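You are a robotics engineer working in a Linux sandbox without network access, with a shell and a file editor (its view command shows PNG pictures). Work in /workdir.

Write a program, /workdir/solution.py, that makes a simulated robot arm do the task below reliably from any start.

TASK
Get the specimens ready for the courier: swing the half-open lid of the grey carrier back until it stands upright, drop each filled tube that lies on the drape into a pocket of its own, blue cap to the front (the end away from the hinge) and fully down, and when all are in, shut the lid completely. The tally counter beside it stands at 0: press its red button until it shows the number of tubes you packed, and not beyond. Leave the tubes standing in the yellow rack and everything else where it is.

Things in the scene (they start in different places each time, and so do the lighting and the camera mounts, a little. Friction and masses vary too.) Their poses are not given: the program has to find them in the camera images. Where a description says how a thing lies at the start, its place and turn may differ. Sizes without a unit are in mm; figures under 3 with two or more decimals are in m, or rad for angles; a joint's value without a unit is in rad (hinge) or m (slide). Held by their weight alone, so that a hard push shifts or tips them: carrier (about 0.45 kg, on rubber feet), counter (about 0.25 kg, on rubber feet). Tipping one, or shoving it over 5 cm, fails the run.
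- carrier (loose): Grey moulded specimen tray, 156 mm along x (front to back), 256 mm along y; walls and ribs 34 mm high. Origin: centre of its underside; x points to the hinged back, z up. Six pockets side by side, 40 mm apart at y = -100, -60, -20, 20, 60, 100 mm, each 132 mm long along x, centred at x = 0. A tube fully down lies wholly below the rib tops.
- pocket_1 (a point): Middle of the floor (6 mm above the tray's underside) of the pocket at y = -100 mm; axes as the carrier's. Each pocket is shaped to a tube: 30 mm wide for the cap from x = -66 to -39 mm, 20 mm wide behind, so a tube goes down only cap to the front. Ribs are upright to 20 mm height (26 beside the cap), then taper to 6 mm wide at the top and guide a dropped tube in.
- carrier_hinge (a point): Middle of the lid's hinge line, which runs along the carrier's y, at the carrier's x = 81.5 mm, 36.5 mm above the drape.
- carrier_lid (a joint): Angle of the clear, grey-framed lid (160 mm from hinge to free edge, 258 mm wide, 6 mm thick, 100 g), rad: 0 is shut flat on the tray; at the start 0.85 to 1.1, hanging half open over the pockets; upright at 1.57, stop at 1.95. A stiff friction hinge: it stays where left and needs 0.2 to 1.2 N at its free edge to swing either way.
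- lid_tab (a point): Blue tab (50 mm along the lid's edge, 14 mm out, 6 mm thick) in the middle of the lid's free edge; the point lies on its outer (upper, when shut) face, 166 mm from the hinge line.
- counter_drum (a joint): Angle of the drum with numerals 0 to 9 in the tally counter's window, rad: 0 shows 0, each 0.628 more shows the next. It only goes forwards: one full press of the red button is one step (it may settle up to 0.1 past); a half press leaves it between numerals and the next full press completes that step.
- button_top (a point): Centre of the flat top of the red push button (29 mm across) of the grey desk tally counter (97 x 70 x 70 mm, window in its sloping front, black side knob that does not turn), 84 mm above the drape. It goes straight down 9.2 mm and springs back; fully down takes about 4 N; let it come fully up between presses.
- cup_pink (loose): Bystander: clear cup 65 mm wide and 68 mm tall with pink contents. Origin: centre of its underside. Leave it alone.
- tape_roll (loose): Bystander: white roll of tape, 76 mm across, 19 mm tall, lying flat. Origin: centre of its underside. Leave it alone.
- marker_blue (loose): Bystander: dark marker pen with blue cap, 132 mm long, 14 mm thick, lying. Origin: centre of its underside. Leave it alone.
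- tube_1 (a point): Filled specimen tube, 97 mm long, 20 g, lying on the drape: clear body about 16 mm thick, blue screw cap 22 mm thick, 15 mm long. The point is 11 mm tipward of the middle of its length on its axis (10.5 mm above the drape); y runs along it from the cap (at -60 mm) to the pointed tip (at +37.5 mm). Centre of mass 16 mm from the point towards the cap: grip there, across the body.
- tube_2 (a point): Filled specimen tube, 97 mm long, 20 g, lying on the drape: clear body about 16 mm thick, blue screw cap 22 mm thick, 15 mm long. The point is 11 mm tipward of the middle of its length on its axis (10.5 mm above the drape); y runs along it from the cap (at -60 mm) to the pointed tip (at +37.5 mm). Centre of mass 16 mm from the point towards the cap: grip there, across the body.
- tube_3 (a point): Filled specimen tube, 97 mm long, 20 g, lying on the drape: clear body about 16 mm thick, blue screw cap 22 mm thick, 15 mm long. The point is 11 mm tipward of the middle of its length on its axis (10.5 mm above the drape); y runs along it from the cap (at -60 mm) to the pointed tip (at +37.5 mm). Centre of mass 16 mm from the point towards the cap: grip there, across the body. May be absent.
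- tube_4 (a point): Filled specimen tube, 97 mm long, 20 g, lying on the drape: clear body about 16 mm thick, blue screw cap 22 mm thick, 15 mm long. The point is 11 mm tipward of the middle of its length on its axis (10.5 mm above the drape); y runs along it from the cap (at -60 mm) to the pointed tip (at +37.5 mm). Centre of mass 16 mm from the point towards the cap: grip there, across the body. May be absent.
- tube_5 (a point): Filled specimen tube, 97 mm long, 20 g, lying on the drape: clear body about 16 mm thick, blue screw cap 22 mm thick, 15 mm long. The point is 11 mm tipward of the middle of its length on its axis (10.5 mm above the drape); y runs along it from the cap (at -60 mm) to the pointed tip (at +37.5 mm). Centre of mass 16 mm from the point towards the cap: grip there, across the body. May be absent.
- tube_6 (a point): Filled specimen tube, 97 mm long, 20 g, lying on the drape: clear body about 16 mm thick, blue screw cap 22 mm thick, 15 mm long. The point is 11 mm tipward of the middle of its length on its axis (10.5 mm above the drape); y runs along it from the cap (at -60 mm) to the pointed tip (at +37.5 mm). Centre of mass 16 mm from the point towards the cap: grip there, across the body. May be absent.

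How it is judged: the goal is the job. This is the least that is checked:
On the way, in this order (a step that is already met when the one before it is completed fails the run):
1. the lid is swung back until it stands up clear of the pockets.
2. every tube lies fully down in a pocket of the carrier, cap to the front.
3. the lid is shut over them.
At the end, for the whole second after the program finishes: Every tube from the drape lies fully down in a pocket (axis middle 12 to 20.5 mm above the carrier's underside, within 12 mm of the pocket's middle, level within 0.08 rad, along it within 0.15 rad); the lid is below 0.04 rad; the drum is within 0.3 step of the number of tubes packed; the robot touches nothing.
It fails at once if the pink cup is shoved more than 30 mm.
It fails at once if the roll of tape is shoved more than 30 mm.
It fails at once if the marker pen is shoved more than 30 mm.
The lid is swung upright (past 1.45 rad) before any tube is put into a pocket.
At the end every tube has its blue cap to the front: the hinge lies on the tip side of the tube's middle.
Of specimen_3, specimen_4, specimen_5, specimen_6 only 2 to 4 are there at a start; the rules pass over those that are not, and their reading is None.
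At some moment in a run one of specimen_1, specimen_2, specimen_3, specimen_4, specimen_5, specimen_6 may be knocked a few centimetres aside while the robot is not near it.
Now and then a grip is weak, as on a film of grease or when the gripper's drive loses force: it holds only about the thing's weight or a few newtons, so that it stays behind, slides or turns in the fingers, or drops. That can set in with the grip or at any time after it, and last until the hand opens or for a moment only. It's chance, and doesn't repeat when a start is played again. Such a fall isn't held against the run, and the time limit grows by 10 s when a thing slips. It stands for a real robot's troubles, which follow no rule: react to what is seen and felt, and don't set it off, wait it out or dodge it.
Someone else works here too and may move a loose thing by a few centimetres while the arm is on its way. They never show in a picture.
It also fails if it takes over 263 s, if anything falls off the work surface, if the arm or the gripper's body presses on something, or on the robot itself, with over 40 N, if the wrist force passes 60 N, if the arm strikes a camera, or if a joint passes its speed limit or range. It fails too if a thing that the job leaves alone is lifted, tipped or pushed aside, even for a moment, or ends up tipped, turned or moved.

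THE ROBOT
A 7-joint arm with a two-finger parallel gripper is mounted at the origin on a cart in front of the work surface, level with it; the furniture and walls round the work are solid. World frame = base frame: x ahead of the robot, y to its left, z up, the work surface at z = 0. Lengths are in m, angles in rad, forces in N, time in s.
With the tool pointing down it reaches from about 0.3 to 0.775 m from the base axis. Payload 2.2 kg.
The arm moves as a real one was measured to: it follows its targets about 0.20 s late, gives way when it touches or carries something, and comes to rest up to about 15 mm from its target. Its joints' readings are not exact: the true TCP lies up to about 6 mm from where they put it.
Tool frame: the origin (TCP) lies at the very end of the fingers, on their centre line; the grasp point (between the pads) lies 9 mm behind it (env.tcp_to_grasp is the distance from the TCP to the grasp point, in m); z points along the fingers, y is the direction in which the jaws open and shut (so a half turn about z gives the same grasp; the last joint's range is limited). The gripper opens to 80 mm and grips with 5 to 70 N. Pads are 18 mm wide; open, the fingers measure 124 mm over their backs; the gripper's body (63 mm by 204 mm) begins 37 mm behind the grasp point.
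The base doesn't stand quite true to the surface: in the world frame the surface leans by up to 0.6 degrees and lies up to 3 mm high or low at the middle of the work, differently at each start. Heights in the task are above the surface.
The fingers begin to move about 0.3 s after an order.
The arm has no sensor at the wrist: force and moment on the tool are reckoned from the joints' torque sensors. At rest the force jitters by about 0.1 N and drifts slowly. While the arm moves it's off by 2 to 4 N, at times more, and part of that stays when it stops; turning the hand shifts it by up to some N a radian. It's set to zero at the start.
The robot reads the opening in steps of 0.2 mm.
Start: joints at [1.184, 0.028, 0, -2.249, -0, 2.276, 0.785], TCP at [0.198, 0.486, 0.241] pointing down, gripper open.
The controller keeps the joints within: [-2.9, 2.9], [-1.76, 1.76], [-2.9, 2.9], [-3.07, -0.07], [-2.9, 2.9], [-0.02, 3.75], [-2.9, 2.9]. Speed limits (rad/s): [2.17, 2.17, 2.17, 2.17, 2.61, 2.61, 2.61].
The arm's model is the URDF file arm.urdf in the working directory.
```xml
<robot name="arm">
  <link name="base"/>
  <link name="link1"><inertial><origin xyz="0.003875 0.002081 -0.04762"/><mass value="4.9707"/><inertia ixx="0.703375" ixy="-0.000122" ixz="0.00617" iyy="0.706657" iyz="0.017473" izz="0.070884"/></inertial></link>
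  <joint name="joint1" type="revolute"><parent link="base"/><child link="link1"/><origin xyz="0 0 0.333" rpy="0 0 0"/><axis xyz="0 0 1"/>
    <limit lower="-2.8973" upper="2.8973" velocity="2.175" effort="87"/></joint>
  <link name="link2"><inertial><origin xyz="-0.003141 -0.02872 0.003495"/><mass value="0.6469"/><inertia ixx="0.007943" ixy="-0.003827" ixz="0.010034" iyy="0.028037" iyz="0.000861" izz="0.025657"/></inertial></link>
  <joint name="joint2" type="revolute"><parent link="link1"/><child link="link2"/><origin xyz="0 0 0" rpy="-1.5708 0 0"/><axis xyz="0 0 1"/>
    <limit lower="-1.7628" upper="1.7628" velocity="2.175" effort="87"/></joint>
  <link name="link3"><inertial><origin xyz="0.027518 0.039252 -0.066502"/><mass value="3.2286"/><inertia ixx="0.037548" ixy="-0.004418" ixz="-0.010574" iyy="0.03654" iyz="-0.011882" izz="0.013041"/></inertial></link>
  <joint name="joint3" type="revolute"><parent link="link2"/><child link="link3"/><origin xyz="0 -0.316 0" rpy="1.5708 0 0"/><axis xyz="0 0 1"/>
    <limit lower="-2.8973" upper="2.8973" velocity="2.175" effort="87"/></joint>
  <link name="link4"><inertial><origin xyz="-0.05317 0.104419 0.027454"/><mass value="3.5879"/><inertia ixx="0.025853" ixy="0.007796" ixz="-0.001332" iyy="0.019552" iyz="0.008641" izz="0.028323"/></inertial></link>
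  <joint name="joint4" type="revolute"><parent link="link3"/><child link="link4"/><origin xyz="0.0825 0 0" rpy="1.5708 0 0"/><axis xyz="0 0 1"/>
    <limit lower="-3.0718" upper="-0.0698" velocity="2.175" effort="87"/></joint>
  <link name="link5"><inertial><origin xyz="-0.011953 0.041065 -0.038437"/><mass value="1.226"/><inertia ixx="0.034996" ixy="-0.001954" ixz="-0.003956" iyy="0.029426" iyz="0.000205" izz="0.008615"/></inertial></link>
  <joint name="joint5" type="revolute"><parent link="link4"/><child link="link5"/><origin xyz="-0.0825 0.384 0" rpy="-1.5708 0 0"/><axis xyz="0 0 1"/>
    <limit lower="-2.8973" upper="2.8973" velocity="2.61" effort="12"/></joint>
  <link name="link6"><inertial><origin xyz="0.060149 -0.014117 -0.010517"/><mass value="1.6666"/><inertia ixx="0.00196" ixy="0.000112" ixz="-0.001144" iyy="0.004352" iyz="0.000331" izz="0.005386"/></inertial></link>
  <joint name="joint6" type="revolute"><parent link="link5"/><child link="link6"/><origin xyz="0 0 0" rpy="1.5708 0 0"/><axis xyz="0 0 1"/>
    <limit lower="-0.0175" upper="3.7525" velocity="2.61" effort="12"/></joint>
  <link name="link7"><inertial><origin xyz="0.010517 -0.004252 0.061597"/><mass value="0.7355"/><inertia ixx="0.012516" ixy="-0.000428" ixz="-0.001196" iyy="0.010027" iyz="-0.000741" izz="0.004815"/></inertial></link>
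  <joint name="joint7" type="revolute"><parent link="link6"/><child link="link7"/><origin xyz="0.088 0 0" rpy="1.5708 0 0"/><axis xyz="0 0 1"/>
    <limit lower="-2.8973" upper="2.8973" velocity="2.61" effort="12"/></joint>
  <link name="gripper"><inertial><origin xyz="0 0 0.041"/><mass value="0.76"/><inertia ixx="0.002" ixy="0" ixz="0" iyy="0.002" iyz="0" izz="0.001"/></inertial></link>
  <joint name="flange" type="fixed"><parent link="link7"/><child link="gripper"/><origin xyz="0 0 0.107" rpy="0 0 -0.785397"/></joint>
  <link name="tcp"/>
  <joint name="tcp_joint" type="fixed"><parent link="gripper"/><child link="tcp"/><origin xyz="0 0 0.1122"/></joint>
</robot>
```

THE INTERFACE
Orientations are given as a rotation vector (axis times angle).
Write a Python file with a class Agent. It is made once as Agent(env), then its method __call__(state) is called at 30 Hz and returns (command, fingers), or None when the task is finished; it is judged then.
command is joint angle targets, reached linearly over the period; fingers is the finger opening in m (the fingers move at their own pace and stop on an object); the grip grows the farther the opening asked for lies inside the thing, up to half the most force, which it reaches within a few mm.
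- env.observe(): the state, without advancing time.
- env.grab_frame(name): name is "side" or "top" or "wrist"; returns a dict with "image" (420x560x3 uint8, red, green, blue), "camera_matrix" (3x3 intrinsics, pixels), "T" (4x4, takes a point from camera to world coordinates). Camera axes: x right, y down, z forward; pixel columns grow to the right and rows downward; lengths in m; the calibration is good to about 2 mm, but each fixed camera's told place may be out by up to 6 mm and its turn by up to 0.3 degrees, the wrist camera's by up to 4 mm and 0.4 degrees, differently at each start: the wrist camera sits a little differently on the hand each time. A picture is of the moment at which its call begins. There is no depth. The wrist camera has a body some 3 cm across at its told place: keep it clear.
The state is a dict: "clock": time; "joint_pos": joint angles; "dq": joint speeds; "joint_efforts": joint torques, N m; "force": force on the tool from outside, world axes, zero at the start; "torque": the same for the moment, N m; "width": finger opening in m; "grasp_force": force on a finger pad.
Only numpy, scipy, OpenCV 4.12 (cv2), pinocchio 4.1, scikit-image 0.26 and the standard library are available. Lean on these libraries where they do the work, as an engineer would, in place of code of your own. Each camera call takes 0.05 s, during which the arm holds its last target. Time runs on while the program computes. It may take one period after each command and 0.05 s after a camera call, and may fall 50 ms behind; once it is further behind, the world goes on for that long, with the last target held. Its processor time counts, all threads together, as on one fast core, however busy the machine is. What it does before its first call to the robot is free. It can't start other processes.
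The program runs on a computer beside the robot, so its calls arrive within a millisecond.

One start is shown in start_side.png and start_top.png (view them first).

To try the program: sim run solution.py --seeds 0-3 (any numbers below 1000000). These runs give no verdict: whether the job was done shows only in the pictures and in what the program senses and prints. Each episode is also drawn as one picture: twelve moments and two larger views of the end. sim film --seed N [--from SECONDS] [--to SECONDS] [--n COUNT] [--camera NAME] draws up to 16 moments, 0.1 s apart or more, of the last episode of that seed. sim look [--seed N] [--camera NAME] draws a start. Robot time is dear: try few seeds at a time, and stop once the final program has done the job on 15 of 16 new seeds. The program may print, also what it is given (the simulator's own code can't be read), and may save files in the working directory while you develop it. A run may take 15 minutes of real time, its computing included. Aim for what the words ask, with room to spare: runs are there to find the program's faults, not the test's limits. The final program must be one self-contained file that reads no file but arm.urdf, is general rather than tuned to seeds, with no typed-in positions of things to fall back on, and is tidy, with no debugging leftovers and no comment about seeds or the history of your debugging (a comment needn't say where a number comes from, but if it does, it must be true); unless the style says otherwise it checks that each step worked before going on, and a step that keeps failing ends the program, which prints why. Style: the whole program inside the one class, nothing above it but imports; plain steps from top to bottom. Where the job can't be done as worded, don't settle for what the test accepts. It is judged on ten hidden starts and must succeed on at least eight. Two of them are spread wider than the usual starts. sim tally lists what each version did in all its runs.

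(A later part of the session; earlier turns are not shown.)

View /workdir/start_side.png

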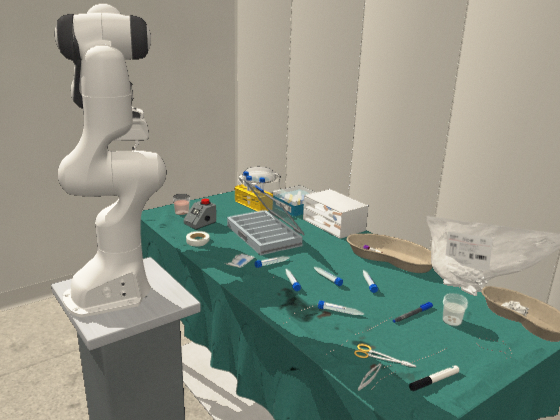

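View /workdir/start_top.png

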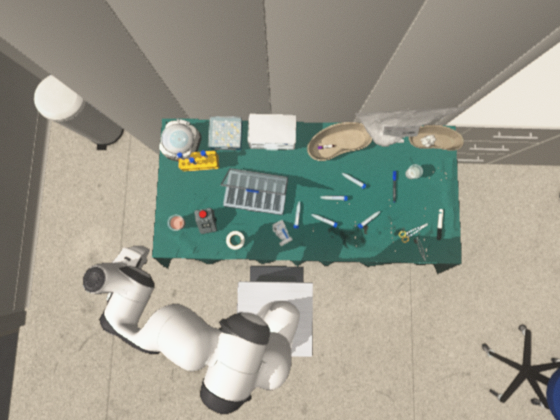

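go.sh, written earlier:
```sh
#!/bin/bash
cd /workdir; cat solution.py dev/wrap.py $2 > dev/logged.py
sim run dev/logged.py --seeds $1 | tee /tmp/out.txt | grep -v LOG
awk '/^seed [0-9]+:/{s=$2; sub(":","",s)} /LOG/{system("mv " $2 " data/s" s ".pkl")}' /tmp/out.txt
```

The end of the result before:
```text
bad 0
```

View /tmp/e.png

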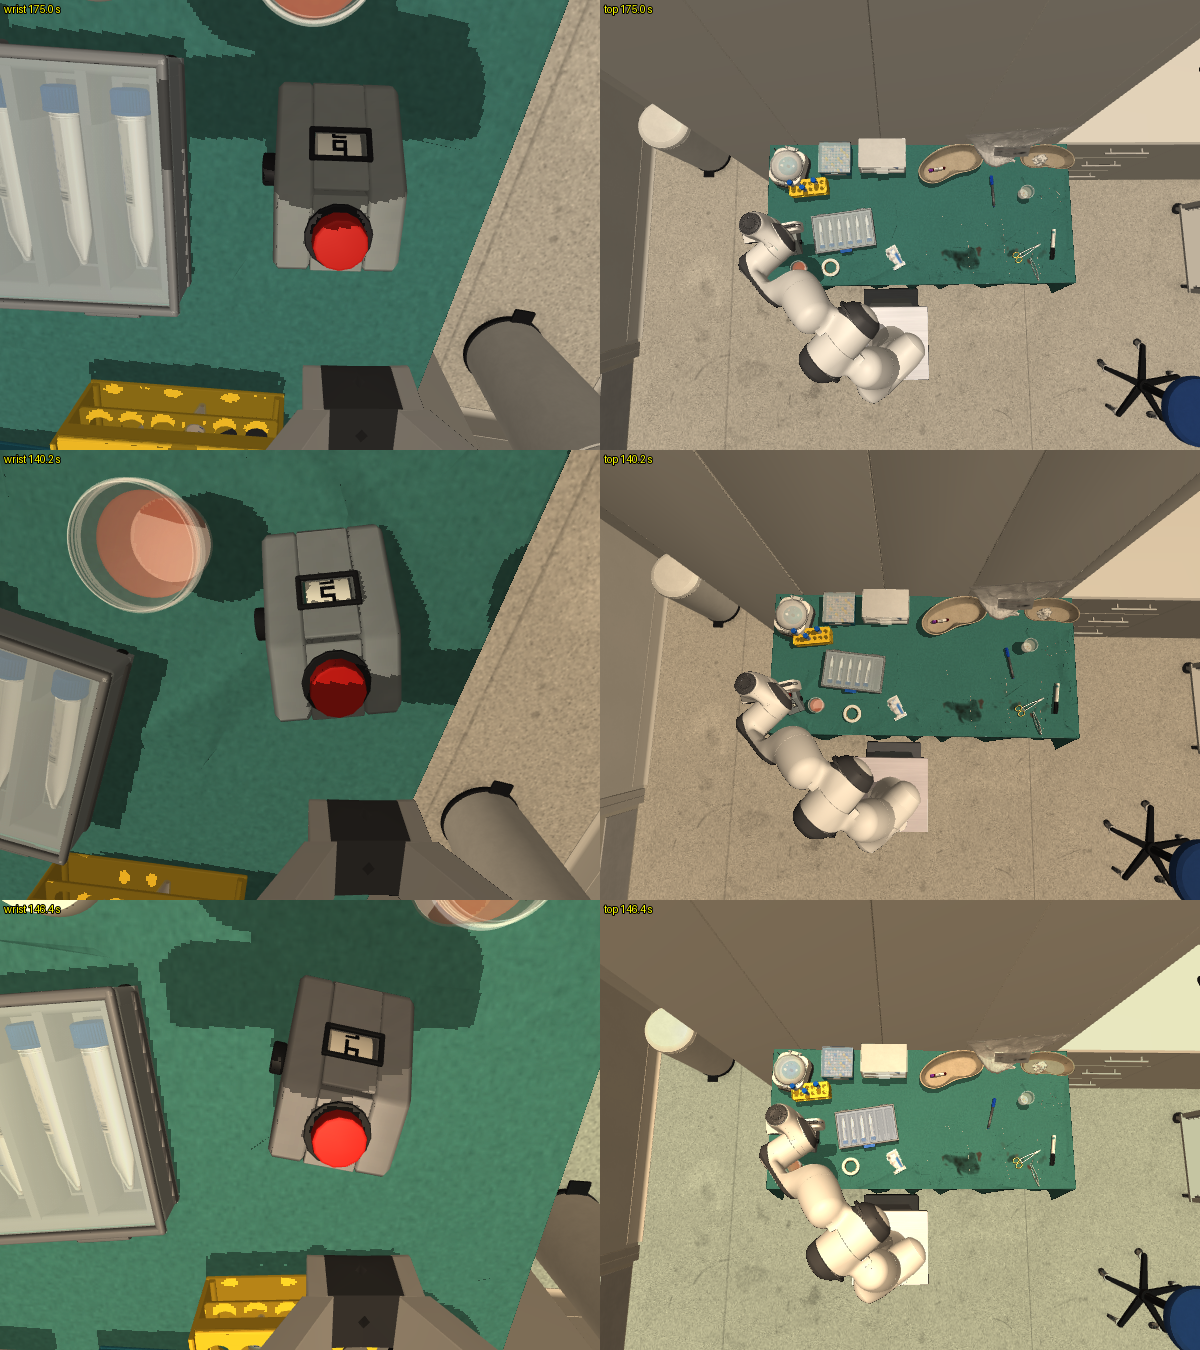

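```bash
cd /workdir && sim film --seed 2001 --from 103 --to 118 --n 8 --camera wrist; sim film --seed 2002 --from 78 --to 93 --n 8 --camera wrist; ls -t pics | head -3
```

```text
picture: /workdir/pics/part_1_2001.png
picture: /workdir/pics/part_2_2002.png
part_2_2002.png
part_1_2001.png
film_27_2000.png
```

View /workdir/pics/part_1_2001.png

View /workdir/pics/part_2_2002.png

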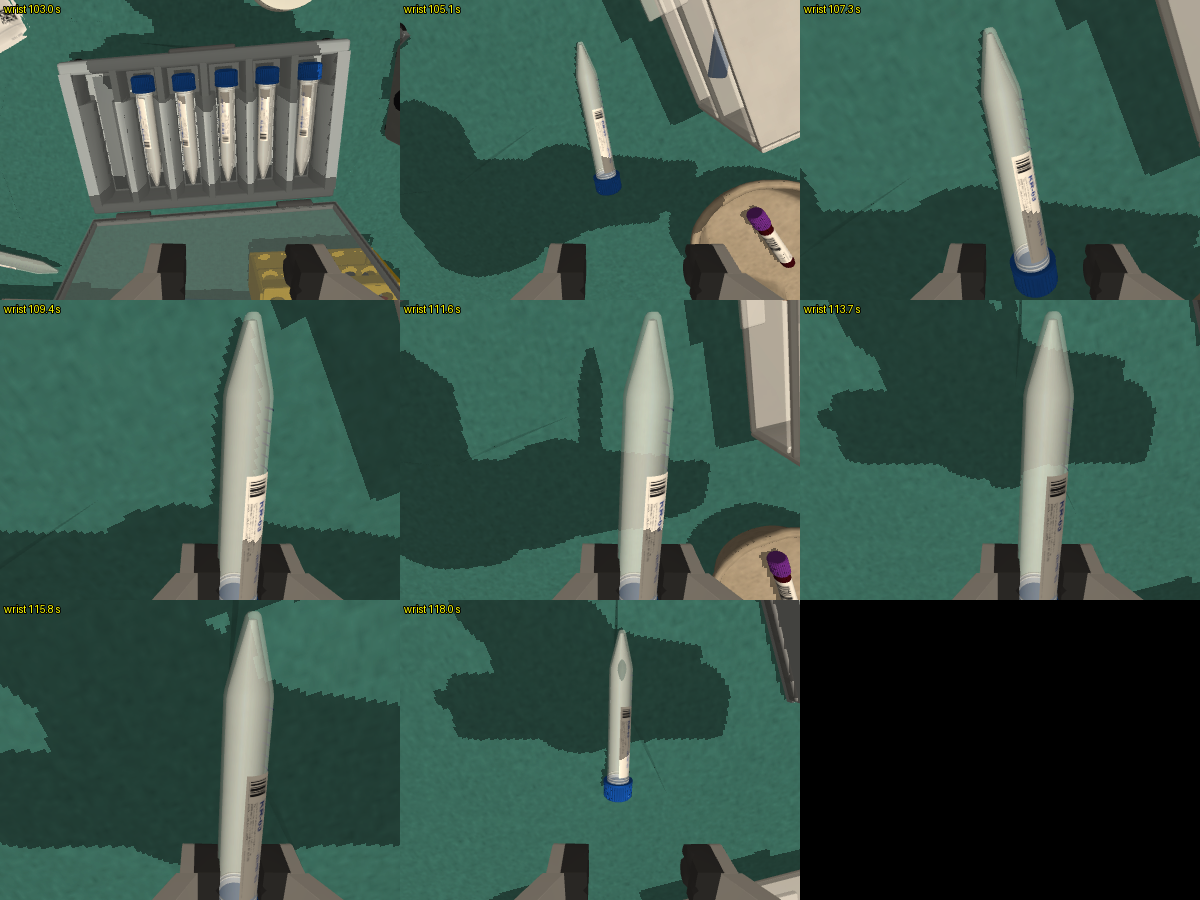

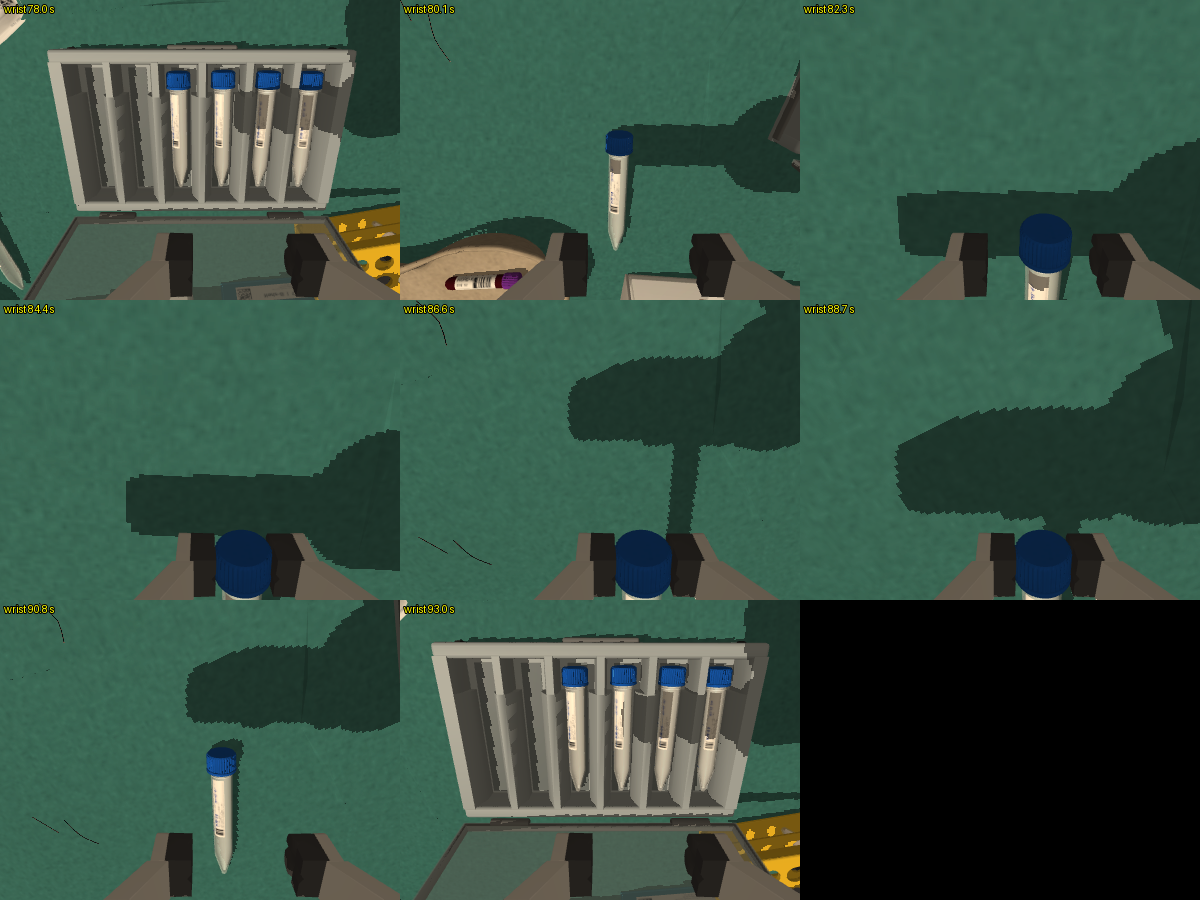

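```bash
cd /workdir && md5sum solution.py && sim run solution.py --seeds 2000 2>&1 | tail; sim run solution.py --seeds 3000-3003 2>&1 | tail -60
cat > dev/ends.py <<'E'
import cv2,numpy as np,sys,glob,os
cv2.imwrite('/tmp/e.png',np.vstack([cv2.imread(max(glob.glob(f'/workdir/pics/film_*_{s}.png'),key=os.path.getmtime))[675:] for s in sys.argv[1:]]))
E
python3 dev/ends.py 2000 3000 3001 3002 3003
```

View /tmp/e.png

```text
4ac8321b62b53825bf880b84ff906225  solution.py
seed 2000: ran (111.91 s, 0.29 s of it while the program computed)
  peaks (forces smoothed over 0.04 s; joint_speed as a share of its limit): {'wrist_N': 12.56, 'joint_speed': 0.71}; upsets: ['specimen_1 was moved 18 mm at 19.2 s', 'specimen_2 knocked at 52.1 s']
  printed:
    Done: 4 tubes packed, lid shut, button pressed 4 times.
seed 2000 drawn, picture: /workdir/pics/film_28_2000.png
1 run
seed 3000: ran (150.37 s, 0.75 s of it while the program computed)
  peaks (forces smoothed over 0.04 s; joint_speed as a share of its limit): {'wrist_N': 12.49, 'joint_speed': 0.7}; upsets: ['specimen_1 was moved 17 mm at 16.1 s']
  printed:
    37 s, the tube stayed behind.
    Done: 6 tubes packed, lid shut, button pressed 6 times.
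seed 3001: ran (77.77 s, 0.5 s of it while the program computed)
  peaks (forces smoothed over 0.04 s; joint_speed as a share of its limit): {'wrist_N': 8.95, 'joint_speed': 0.7}; upsets: ['specimen_1 knocked at 49.6 s']
  printed:
    35 s, pack next tube: a finger landed on something beside the tube.
    43 s, pack next tube: a finger landed on something beside the tube.
    51 s, pack next tube: a finger landed on something beside the tube.
    60 s, pack next tube: a finger landed on something beside the tube.
    68 s, pack next tube: a finger landed on something beside the tube.
    76 s, pack next tube: a finger landed on something beside the tube.
    Giving up: 'pack next tube' failed 6 times, lastly because a finger landed on something beside the tube.
seed 3002: ran (118.27 s, 0.42 s of it while the program computed)
  peaks (forces smoothed over 0.04 s; joint_speed as a share of its limit): {'wrist_N': 12.68, 'joint_speed': 0.7}; upsets: ['specimen_3 knocked at 9.3 s']
  printed:
    Done: 4 tubes packed, lid shut, button pressed 4 times.
seed 3003: ran (133.24 s, 0.61 s of it while the program computed)
  peaks (forces smoothed over 0.04 s; joint_speed as a share of its limit): {'wrist_N': 12.65, 'joint_speed': 0.7}; upsets: ['specimen_6 knocked at 45.6 s']
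  printed:
    Done: 5 tubes packed, lid shut, button pressed 5 times.
seed 3000 drawn, picture: /workdir/pics/film_32_3000.png
seed 3001 drawn, picture: /workdir/pics/film_32_3001.png
seed 3002 drawn, picture: /workdir/pics/film_32_3002.png
seed 3003 drawn, picture: /workdir/pics/film_32_3003.png
4 run
```

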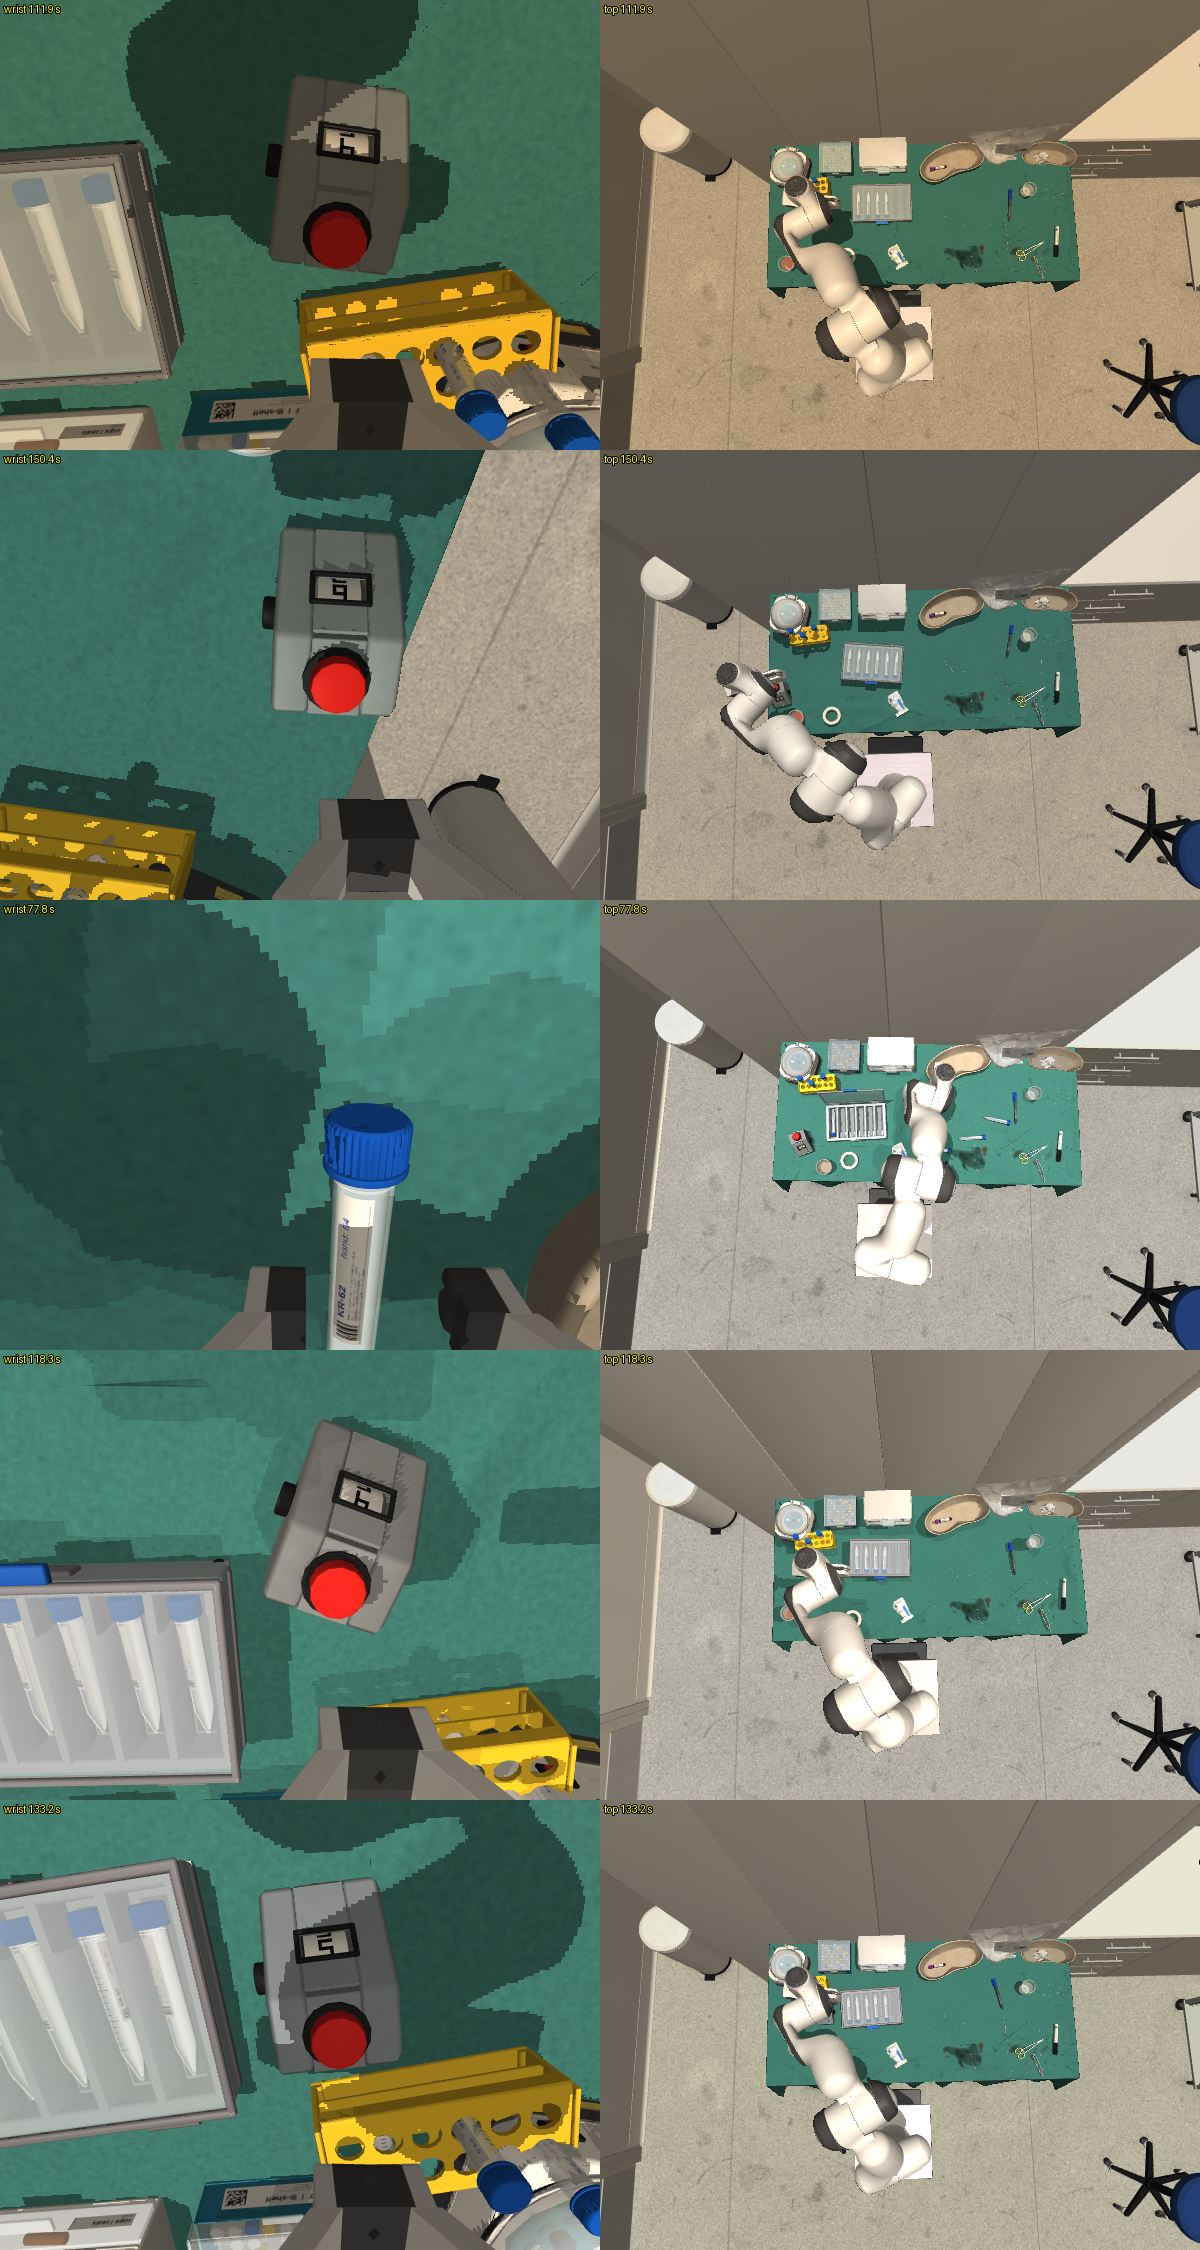

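```bash
cd /workdir && cat > dev/stop.py <<'E'
_c=Agent.__call__
def _cc(s,st):
    if st['clock']>36:
        for c in ('top','side','wrist'): s.look(c)
        return None
    return _c(s,st)
Agent.__call__=_cc
E
sim film --seed 3001 --from 72 --to 76.2 --n 4 --camera side; dev/go.sh 3001 dev/stop.py; python3 dev/show.py 3001 28 37; ls -t pics | head -3
```

View /tmp/m.png

View /tmp/m3.png

View /workdir/pics/part_3_3001.png

```text
picture: /workdir/pics/part_3_3001.png
seed 3001: ran (37.48 s, 0.39 s of it while the program computed)
  peaks (forces smoothed over 0.04 s; joint_speed as a share of its limit): {'wrist_N': 8.95, 'joint_speed': 0.7}
  printed:
    34 s, pack next tube: a finger landed on something beside the tube.
seed 3001 drawn, picture: /workdir/pics/film_33_3001.png
1 run
29.6 inspect_pockets [0.509  0.1772 0.0069 0.0649] [0 0 0 0 0 1] []
29.6 inspect_pockets [0.5089 0.1772 0.0069 0.065 ] [0 0 0 0 0 1] []
34.5 touch_down 0.0169 0.0033 0.3
film_33_3001.png
part_3_3001.png
film_32_3003.png
```

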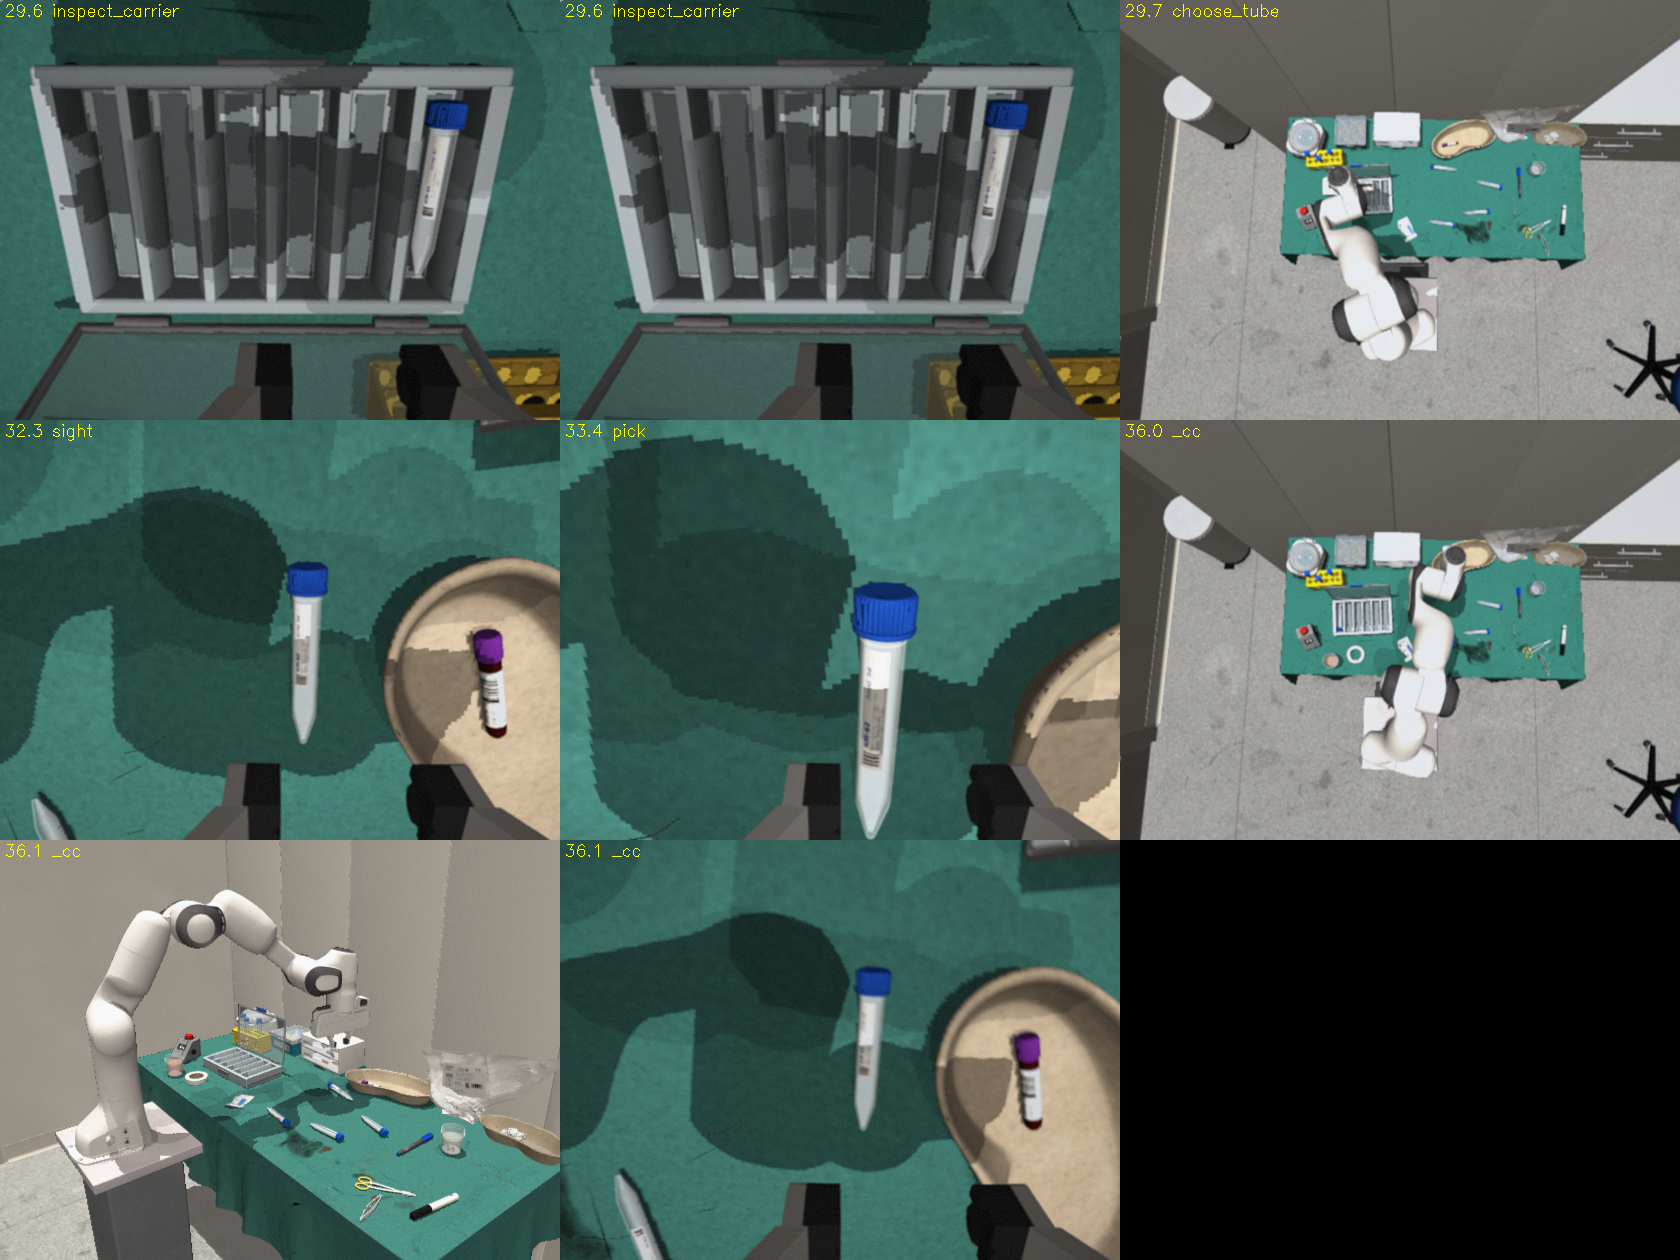

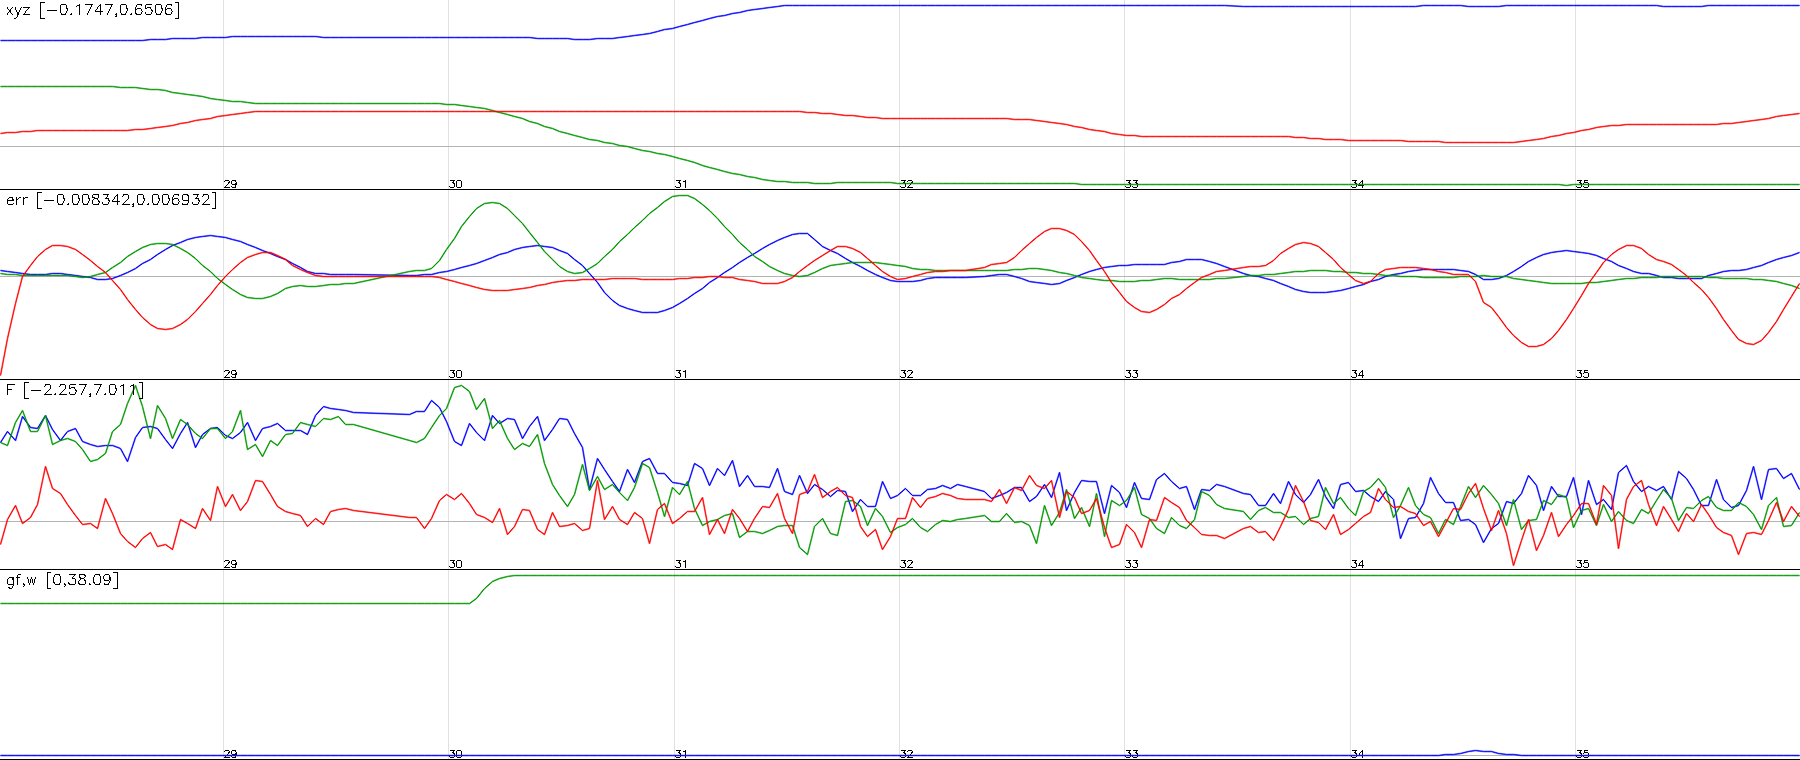

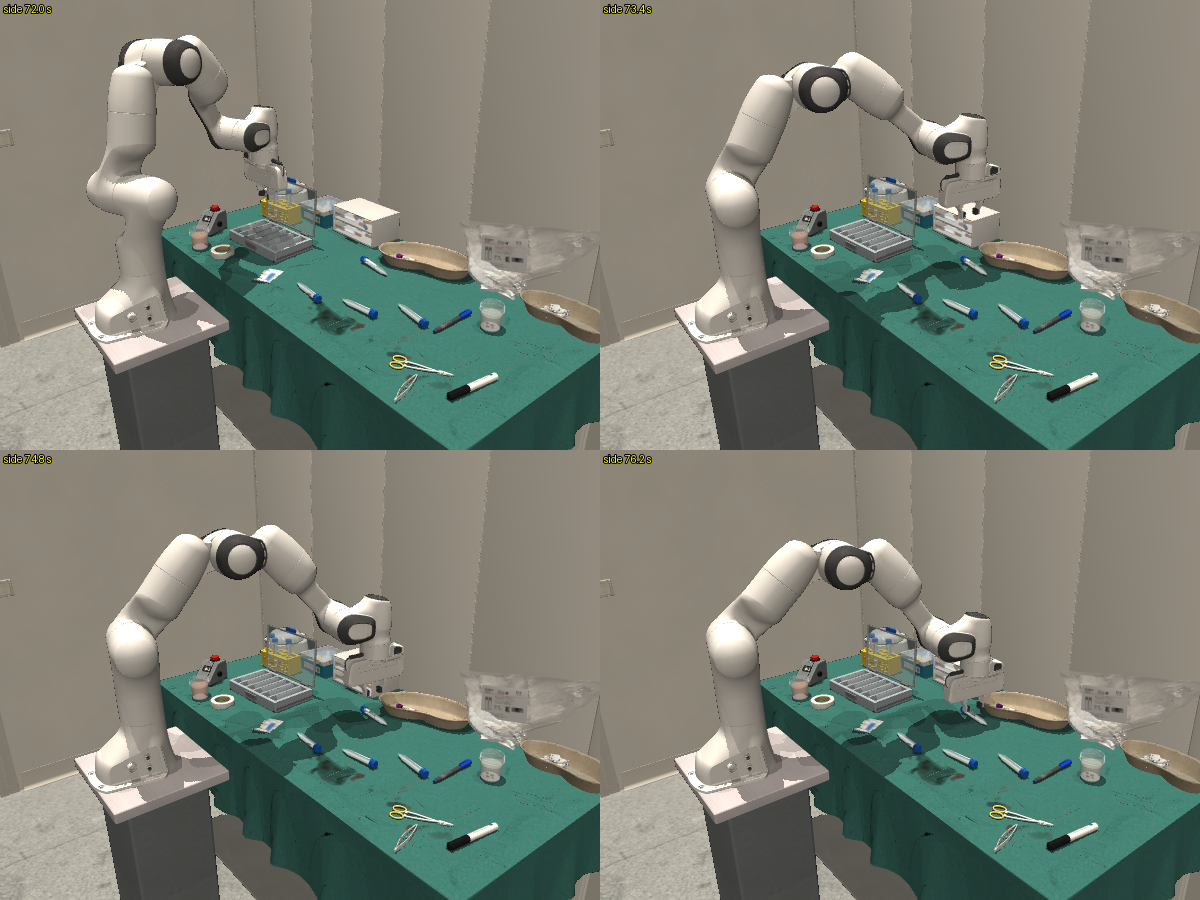

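```bash
cd /workdir && cat > /tmp/t4.py <<'E'
import sys; sys.path.insert(0,'dev')
from off import *
F,L,N=load(3001)
for l in L:
    if 34.3<l[0]['clock']<34.8: print(round(l[0]['clock'],2),a.hand_pose(l[0]),l[0]['grasp_force'],l[0]['width'])
env.f['top'],env.f['side']=F[0],F[1]; a.survey()
fs=[f for f in F if f['cam']=='wrist' and f['st']['clock']>32]
a.scenery+=fs[0]['camera_shift']; print(fs[0]['camera_shift'])
H=a.hand_pose([l for l in L if l[0]['clock']<34.5][-1][0])
it=[]
for f in fs:
    v=replay(f); im=f['image'].copy()
    # rim outline
    m=(v['warm']>0.15)&(v['drape']<.1); m[:,:380]=0
    px=np.argwhere(m)[:,::-1]
    for z in (.02,.03,.04,.05):
        p=a.to_local(H,a.on_plane(v,px,z+a.level)); print(round(f['st']['clock'],1),z,[round(np.abs(p[np.abs(p[:,0]-x)<.003,1]).min(initial=1),4) for x in (-.02,-.01,0,.01,.02)], a.to_local(H,v['eye']))
    for c in a.scenery:
        u=a.project(v,c+[0,0,a.level]); 
        if abs(u).max()<1000: cv2.circle(im,tuple(u.astype(int)),2,(255,0,0),-1)
    if f is fs[0]:
        t=a.nearest(a.find_loose_tubes(v),H,.08); cl=a.find_clutter(v,t,.17); a.pose=v['hand']; a.opening=.038; print(t,a.plan_grip(t,cl),H)
    for c in cl:
        u=a.project(v,c+[0,0,a.level]); cv2.circle(im,tuple(u.astype(int)),1,(0,0,255),-1)
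    it.append(('',im))
p=a.to_local(H,a.scenery+[0,0,H[2]]); print(p[(np.abs(p[:,0])<.016)&(np.abs(p[:,1])<.06)])
sheet(it,'/tmp/m.png',3,1)
E
python3 /tmp/t4.py
```

View /tmp/m.png

```text
34.33 [ 0.6461 -0.1741  0.0249  1.4666] 0.0 0.038088
34.36 [ 0.6462 -0.1741  0.0239  1.4666] 0.0 0.038088
34.39 [ 0.6462 -0.1741  0.023   1.4666] 0.0 0.038088
34.42 [ 0.6462 -0.1741  0.022   1.4666] 0.022512166683554824 0.038088
34.46 [ 0.6461 -0.1741  0.0211  1.4666] 0.14671293276716568 0.038088
34.49 [ 0.6461 -0.1741  0.0202  1.4666] 0.34075349924085785 0.038088
34.52 [ 0.646  -0.174   0.0194  1.4666] 0.7537020398012828 0.038088
34.56 [ 0.6459 -0.174   0.0188  1.4666] 1.0405154720618577 0.038088
34.59 [ 0.6458 -0.174   0.0186  1.4666] 0.8259115723285504 0.038088
34.62 [ 0.6459 -0.174   0.0189  1.4666] 0.7928708996769274 0.038088
34.66 [ 0.6459 -0.174   0.0194  1.4666] 0.2604415857172171 0.038088
34.69 [ 0.6461 -0.1741  0.0205  1.4666] 0.1211020486504566 0.038088
34.73 [ 0.6465 -0.1742  0.0224  1.4666] 0.028258235370230977 0.038088
34.76 [ 0.6469 -0.1743  0.0254  1.4666] 0.0 0.038088
34.79 [ 0.6473 -0.1744  0.0293  1.4666] 0.0 0.038088
[0.0122 0.0023 0.    ]
32.3 0.02 [np.float64(0.0442), np.float64(0.0447), np.float64(0.0459), np.float64(0.0478), np.float64(0.0517)] [0.0917 0.017  0.2007]
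32.3 0.03 [np.float64(0.0414), np.float64(0.0412), np.float64(0.0417), np.float64(0.0435), np.float64(0.0466)] [0.0917 0.017  0.2007]
32.3 0.04 [np.float64(0.0388), np.float64(0.038), np.float64(0.0384), np.float64(0.0396), np.float64(0.0416)] [0.0917 0.017  0.2007]
32.3 0.05 [np.float64(0.0372), np.float64(0.0353), np.float64(0.0349), np.float64(0.0355), np.float64(0.0373)] [0.0917 0.017  0.2007]
[ 0.65   -0.1378  0.0179  1.4661] (np.float64(5.412337245047638e-14), array([ 0.6462, -0.1741,  0.0033,  1.4661]), np.float64(0.038), np.float64(9.020562075079397e-17)) [ 0.6461 -0.1741  0.0202  1.4666]
33.4 0.02 [np.float64(1.0), np.float64(1.0), np.float64(0.0463), np.float64(0.0472), np.float64(0.0502)] [0.083  0.019  0.1208]
33.4 0.03 [np.float64(1.0), np.float64(1.0), np.float64(1.0), np.float64(0.0408), np.float64(0.0425)] [0.083  0.019  0.1208]
33.4 0.04 [np.float64(1.0), np.float64(1.0), np.float64(1.0), np.float64(0.0353), np.float64(0.0355)] [0.083  0.019  0.1208]
33.4 0.05 [np.float64(1.0), np.float64(1.0), np.float64(1.0), np.float64(1.0), np.float64(0.0297)] [0.083  0.019  0.1208]
36.1 0.02 [np.float64(0.0469), np.float64(0.0455), np.float64(0.0449), np.float64(0.0473), np.float64(0.0506)] [0.0888 0.0255 0.2366]
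36.1 0.03 [np.float64(0.0443), np.float64(0.0431), np.float64(0.0419), np.float64(0.043), np.float64(0.046)] [0.0888 0.0255 0.2366]
36.1 0.04 [np.float64(0.0418), np.float64(0.0405), np.float64(0.0393), np.float64(0.0392), np.float64(0.0419)] [0.0888 0.0255 0.2366]
36.1 0.05 [np.float64(0.0393), np.float64(0.038), np.float64(0.0367), np.float64(0.0359), np.float64(0.0377)] [0.0888 0.0255 0.2366]
[]
```

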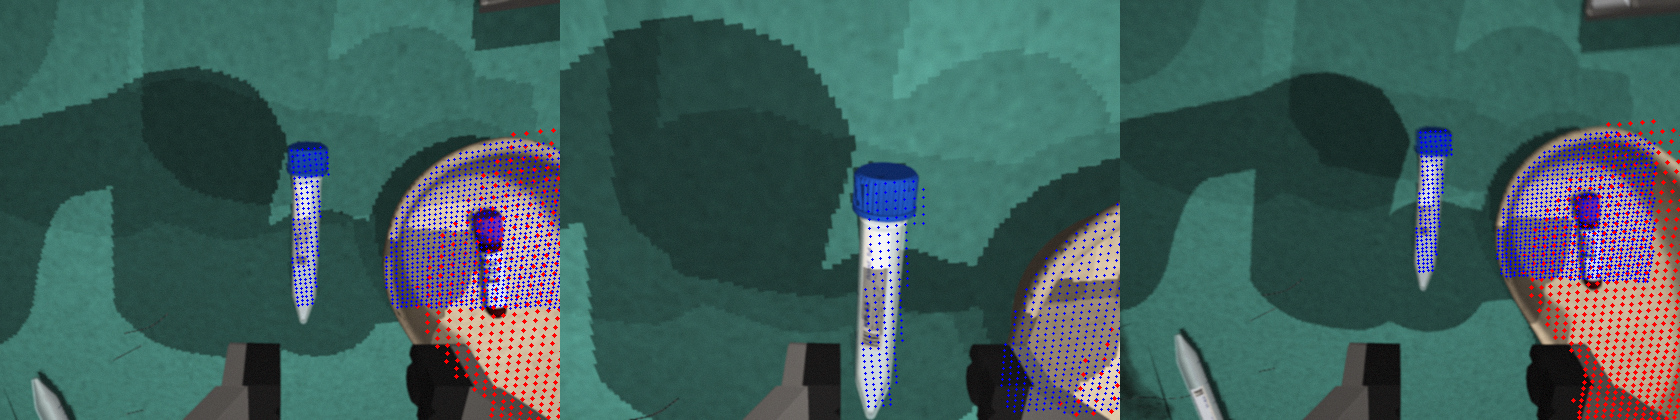

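```bash
cd /workdir && cp solution.py /tmp/prev.py && python3 - <<'E'
exec(open('dev/ed.py').read())
rep("""        points = self.grid([0, 0], self.REACH + 0.15, 0.006, 0)
""","""        points = self.grid([0, 0], self.REACH + 0.15, 0.006, 0.025)  # not from the drape up, as rims overhang
""")
rep("for _ in range(25):\n            points[growing, 2]","for _ in range(20):\n            points[growing, 2]")
save()
E
python3 /tmp/t4.py | tail -22; cat dev/maps.py; ls data pics | head -60
```

View /tmp/m.png

```text
33.4 0.03 [np.float64(1.0), np.float64(1.0), np.float64(1.0), np.float64(0.0408), np.float64(0.0425)] [0.083  0.019  0.1208]
33.4 0.04 [np.float64(1.0), np.float64(1.0), np.float64(1.0), np.float64(0.0353), np.float64(0.0355)] [0.083  0.019  0.1208]
33.4 0.05 [np.float64(1.0), np.float64(1.0), np.float64(1.0), np.float64(1.0), np.float64(0.0297)] [0.083  0.019  0.1208]
36.1 0.02 [np.float64(0.0469), np.float64(0.0455), np.float64(0.0449), np.float64(0.0473), np.float64(0.0506)] [0.0888 0.0255 0.2366]
36.1 0.03 [np.float64(0.0443), np.float64(0.0431), np.float64(0.0419), np.float64(0.043), np.float64(0.046)] [0.0888 0.0255 0.2366]
36.1 0.04 [np.float64(0.0418), np.float64(0.0405), np.float64(0.0393), np.float64(0.0392), np.float64(0.0419)] [0.0888 0.0255 0.2366]
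36.1 0.05 [np.float64(0.0393), np.float64(0.038), np.float64(0.0367), np.float64(0.0359), np.float64(0.0377)] [0.0888 0.0255 0.2366]
[[-0.0121 -0.0446  0.04  ]
 [-0.0061 -0.044   0.03  ]
 [-0.0001 -0.0434  0.03  ]
 [ 0.0058 -0.0428  0.03  ]
 [ 0.0118 -0.0421  0.03  ]
 [-0.0114 -0.0506  0.04  ]
 [-0.0055 -0.05    0.04  ]
 [ 0.0005 -0.0494  0.03  ]
 [ 0.0065 -0.0487  0.03  ]
 [ 0.0124 -0.0481  0.03  ]
 [-0.0108 -0.0566  0.04  ]
 [-0.0049 -0.056   0.04  ]
 [ 0.0011 -0.0553  0.04  ]
 [ 0.0071 -0.0547  0.03  ]
 [ 0.0131 -0.0541  0.03  ]]
from off import *
p0=pickle.load(open('data/p0.pkl','rb')); env.f=dict(p0); it=[]
for s in map(int,sys.argv[1:]):
    im=cv2.imread(f'data/looks/top_{s}.png')[...,::-1].copy()
    g=lambda i:cv2.GaussianBlur(np.float32((i[...,1]*1.-i[...,0])/(i[...,1]+1.+i[...,0])>.15),(0,0),2)
    m=np.ones(im.shape[:2],np.uint8); m[160:250,170:450]=0
    H=cv2.findTransformECC(g(p0['top']['image']),g(im),np.eye(3,dtype=np.float32),cv2.MOTION_HOMOGRAPHY,(3,200,1e-6),m,9)[1]
    im=cv2.warpPerspective(im,H,(560,420),flags=cv2.INTER_CUBIC|cv2.WARP_INVERSE_MAP)
    env.f['top']=dict(p0['top'],image=im); a.survey(); l0=a.lid; v=a.look('top')
    xs,ys=np.arange(.85,.25,-.001),np.arange(.3,-.6,-.001); o=cv2.remap(im,a.project(v,np.stack(np.broadcast_arrays(xs[:,None],ys,.01),-1)).astype(np.float32),None,1)
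    P=lambda p:np.c_[(.3-p[:,1])*1e3,(.85-p[:,0])*1e3].astype(np.int32); ob=a.obstacles()
    for p,z in zip(P(ob),ob[:,2]): cv2.circle(o,p.tolist(),2,(255,0,0) if z>.045 else (0,0,255),-1)
    R=[]
    for t in a.first_tubes:
        a.lid=1.6; c,g_,w,b=a.plan_grip(t,a.clutter); R.append(round(float(c),1))
        if c>4 or b>.003: a.lid=l0; c2,g_,w,b=a.plan_grip(t,a.clutter); R.append(f"pre {c2:.1f} {b:.3f}")
        b=b>.007
        gs=[g_]
        if b:
            try: gs=a.plan_nudge(t,a.clutter) or gs; R.append(f"nudge{len(gs)}")
            except RuntimeError: R.append('STUCK')
        for g_ in gs:
          if c>2:
            for x,y,hx,hy in ((0,0,.032,.102),(0,0,.009,w/2*(not b)+.015),(.083,.019,.015,.015)): cv2.polylines(o,[P(a.to_world(g_,[[x+i*hx,y+j*hy,0] for i,j in((1,1),(1,-1),(-1,-1),(-1,1))]))],True,(255,255,0),2)
    print(s,R)
    if max(r for r in R if not isinstance(r,str))>3: it.append((s,o))
sheet(it,'/tmp/m.png',3,.7)
data:
looks
p0.pkl
p1.pkl
s0.pkl
s1.pkl
s1001.pkl
s11.pkl
s12.pkl
s15.pkl
s20.pkl
s2000.pkl
s22.pkl
s3001.pkl
s33.pkl
s38.pkl
s8.pkl

pics:
film_11_1.png
film_11_11.png
film_11_38.png
film_12_8.png
film_13_15.png
film_14_12.png
film_15_15.png
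film_16_22.png
film_17_22.png
film_21_1000.png
film_21_1001.png
film_21_1002.png
film_21_1003.png
film_22_1001.png
film_26_2000.png
film_26_2001.png
film_26_2002.png
film_26_2003.png
film_27_2000.png
film_28_2000.png
film_2_0.png
film_32_3000.png
film_32_3001.png
film_32_3002.png
film_32_3003.png
film_33_3001.png
film_3_0.png
film_4_0.png
film_5_0.png
film_8_1.png
film_8_20.png
film_8_33.png
look_1.png
look_2.png
look_3.png
look_4.png
look_49.png
look_5.png
look_6.png
look_7.png
look_8.png
```

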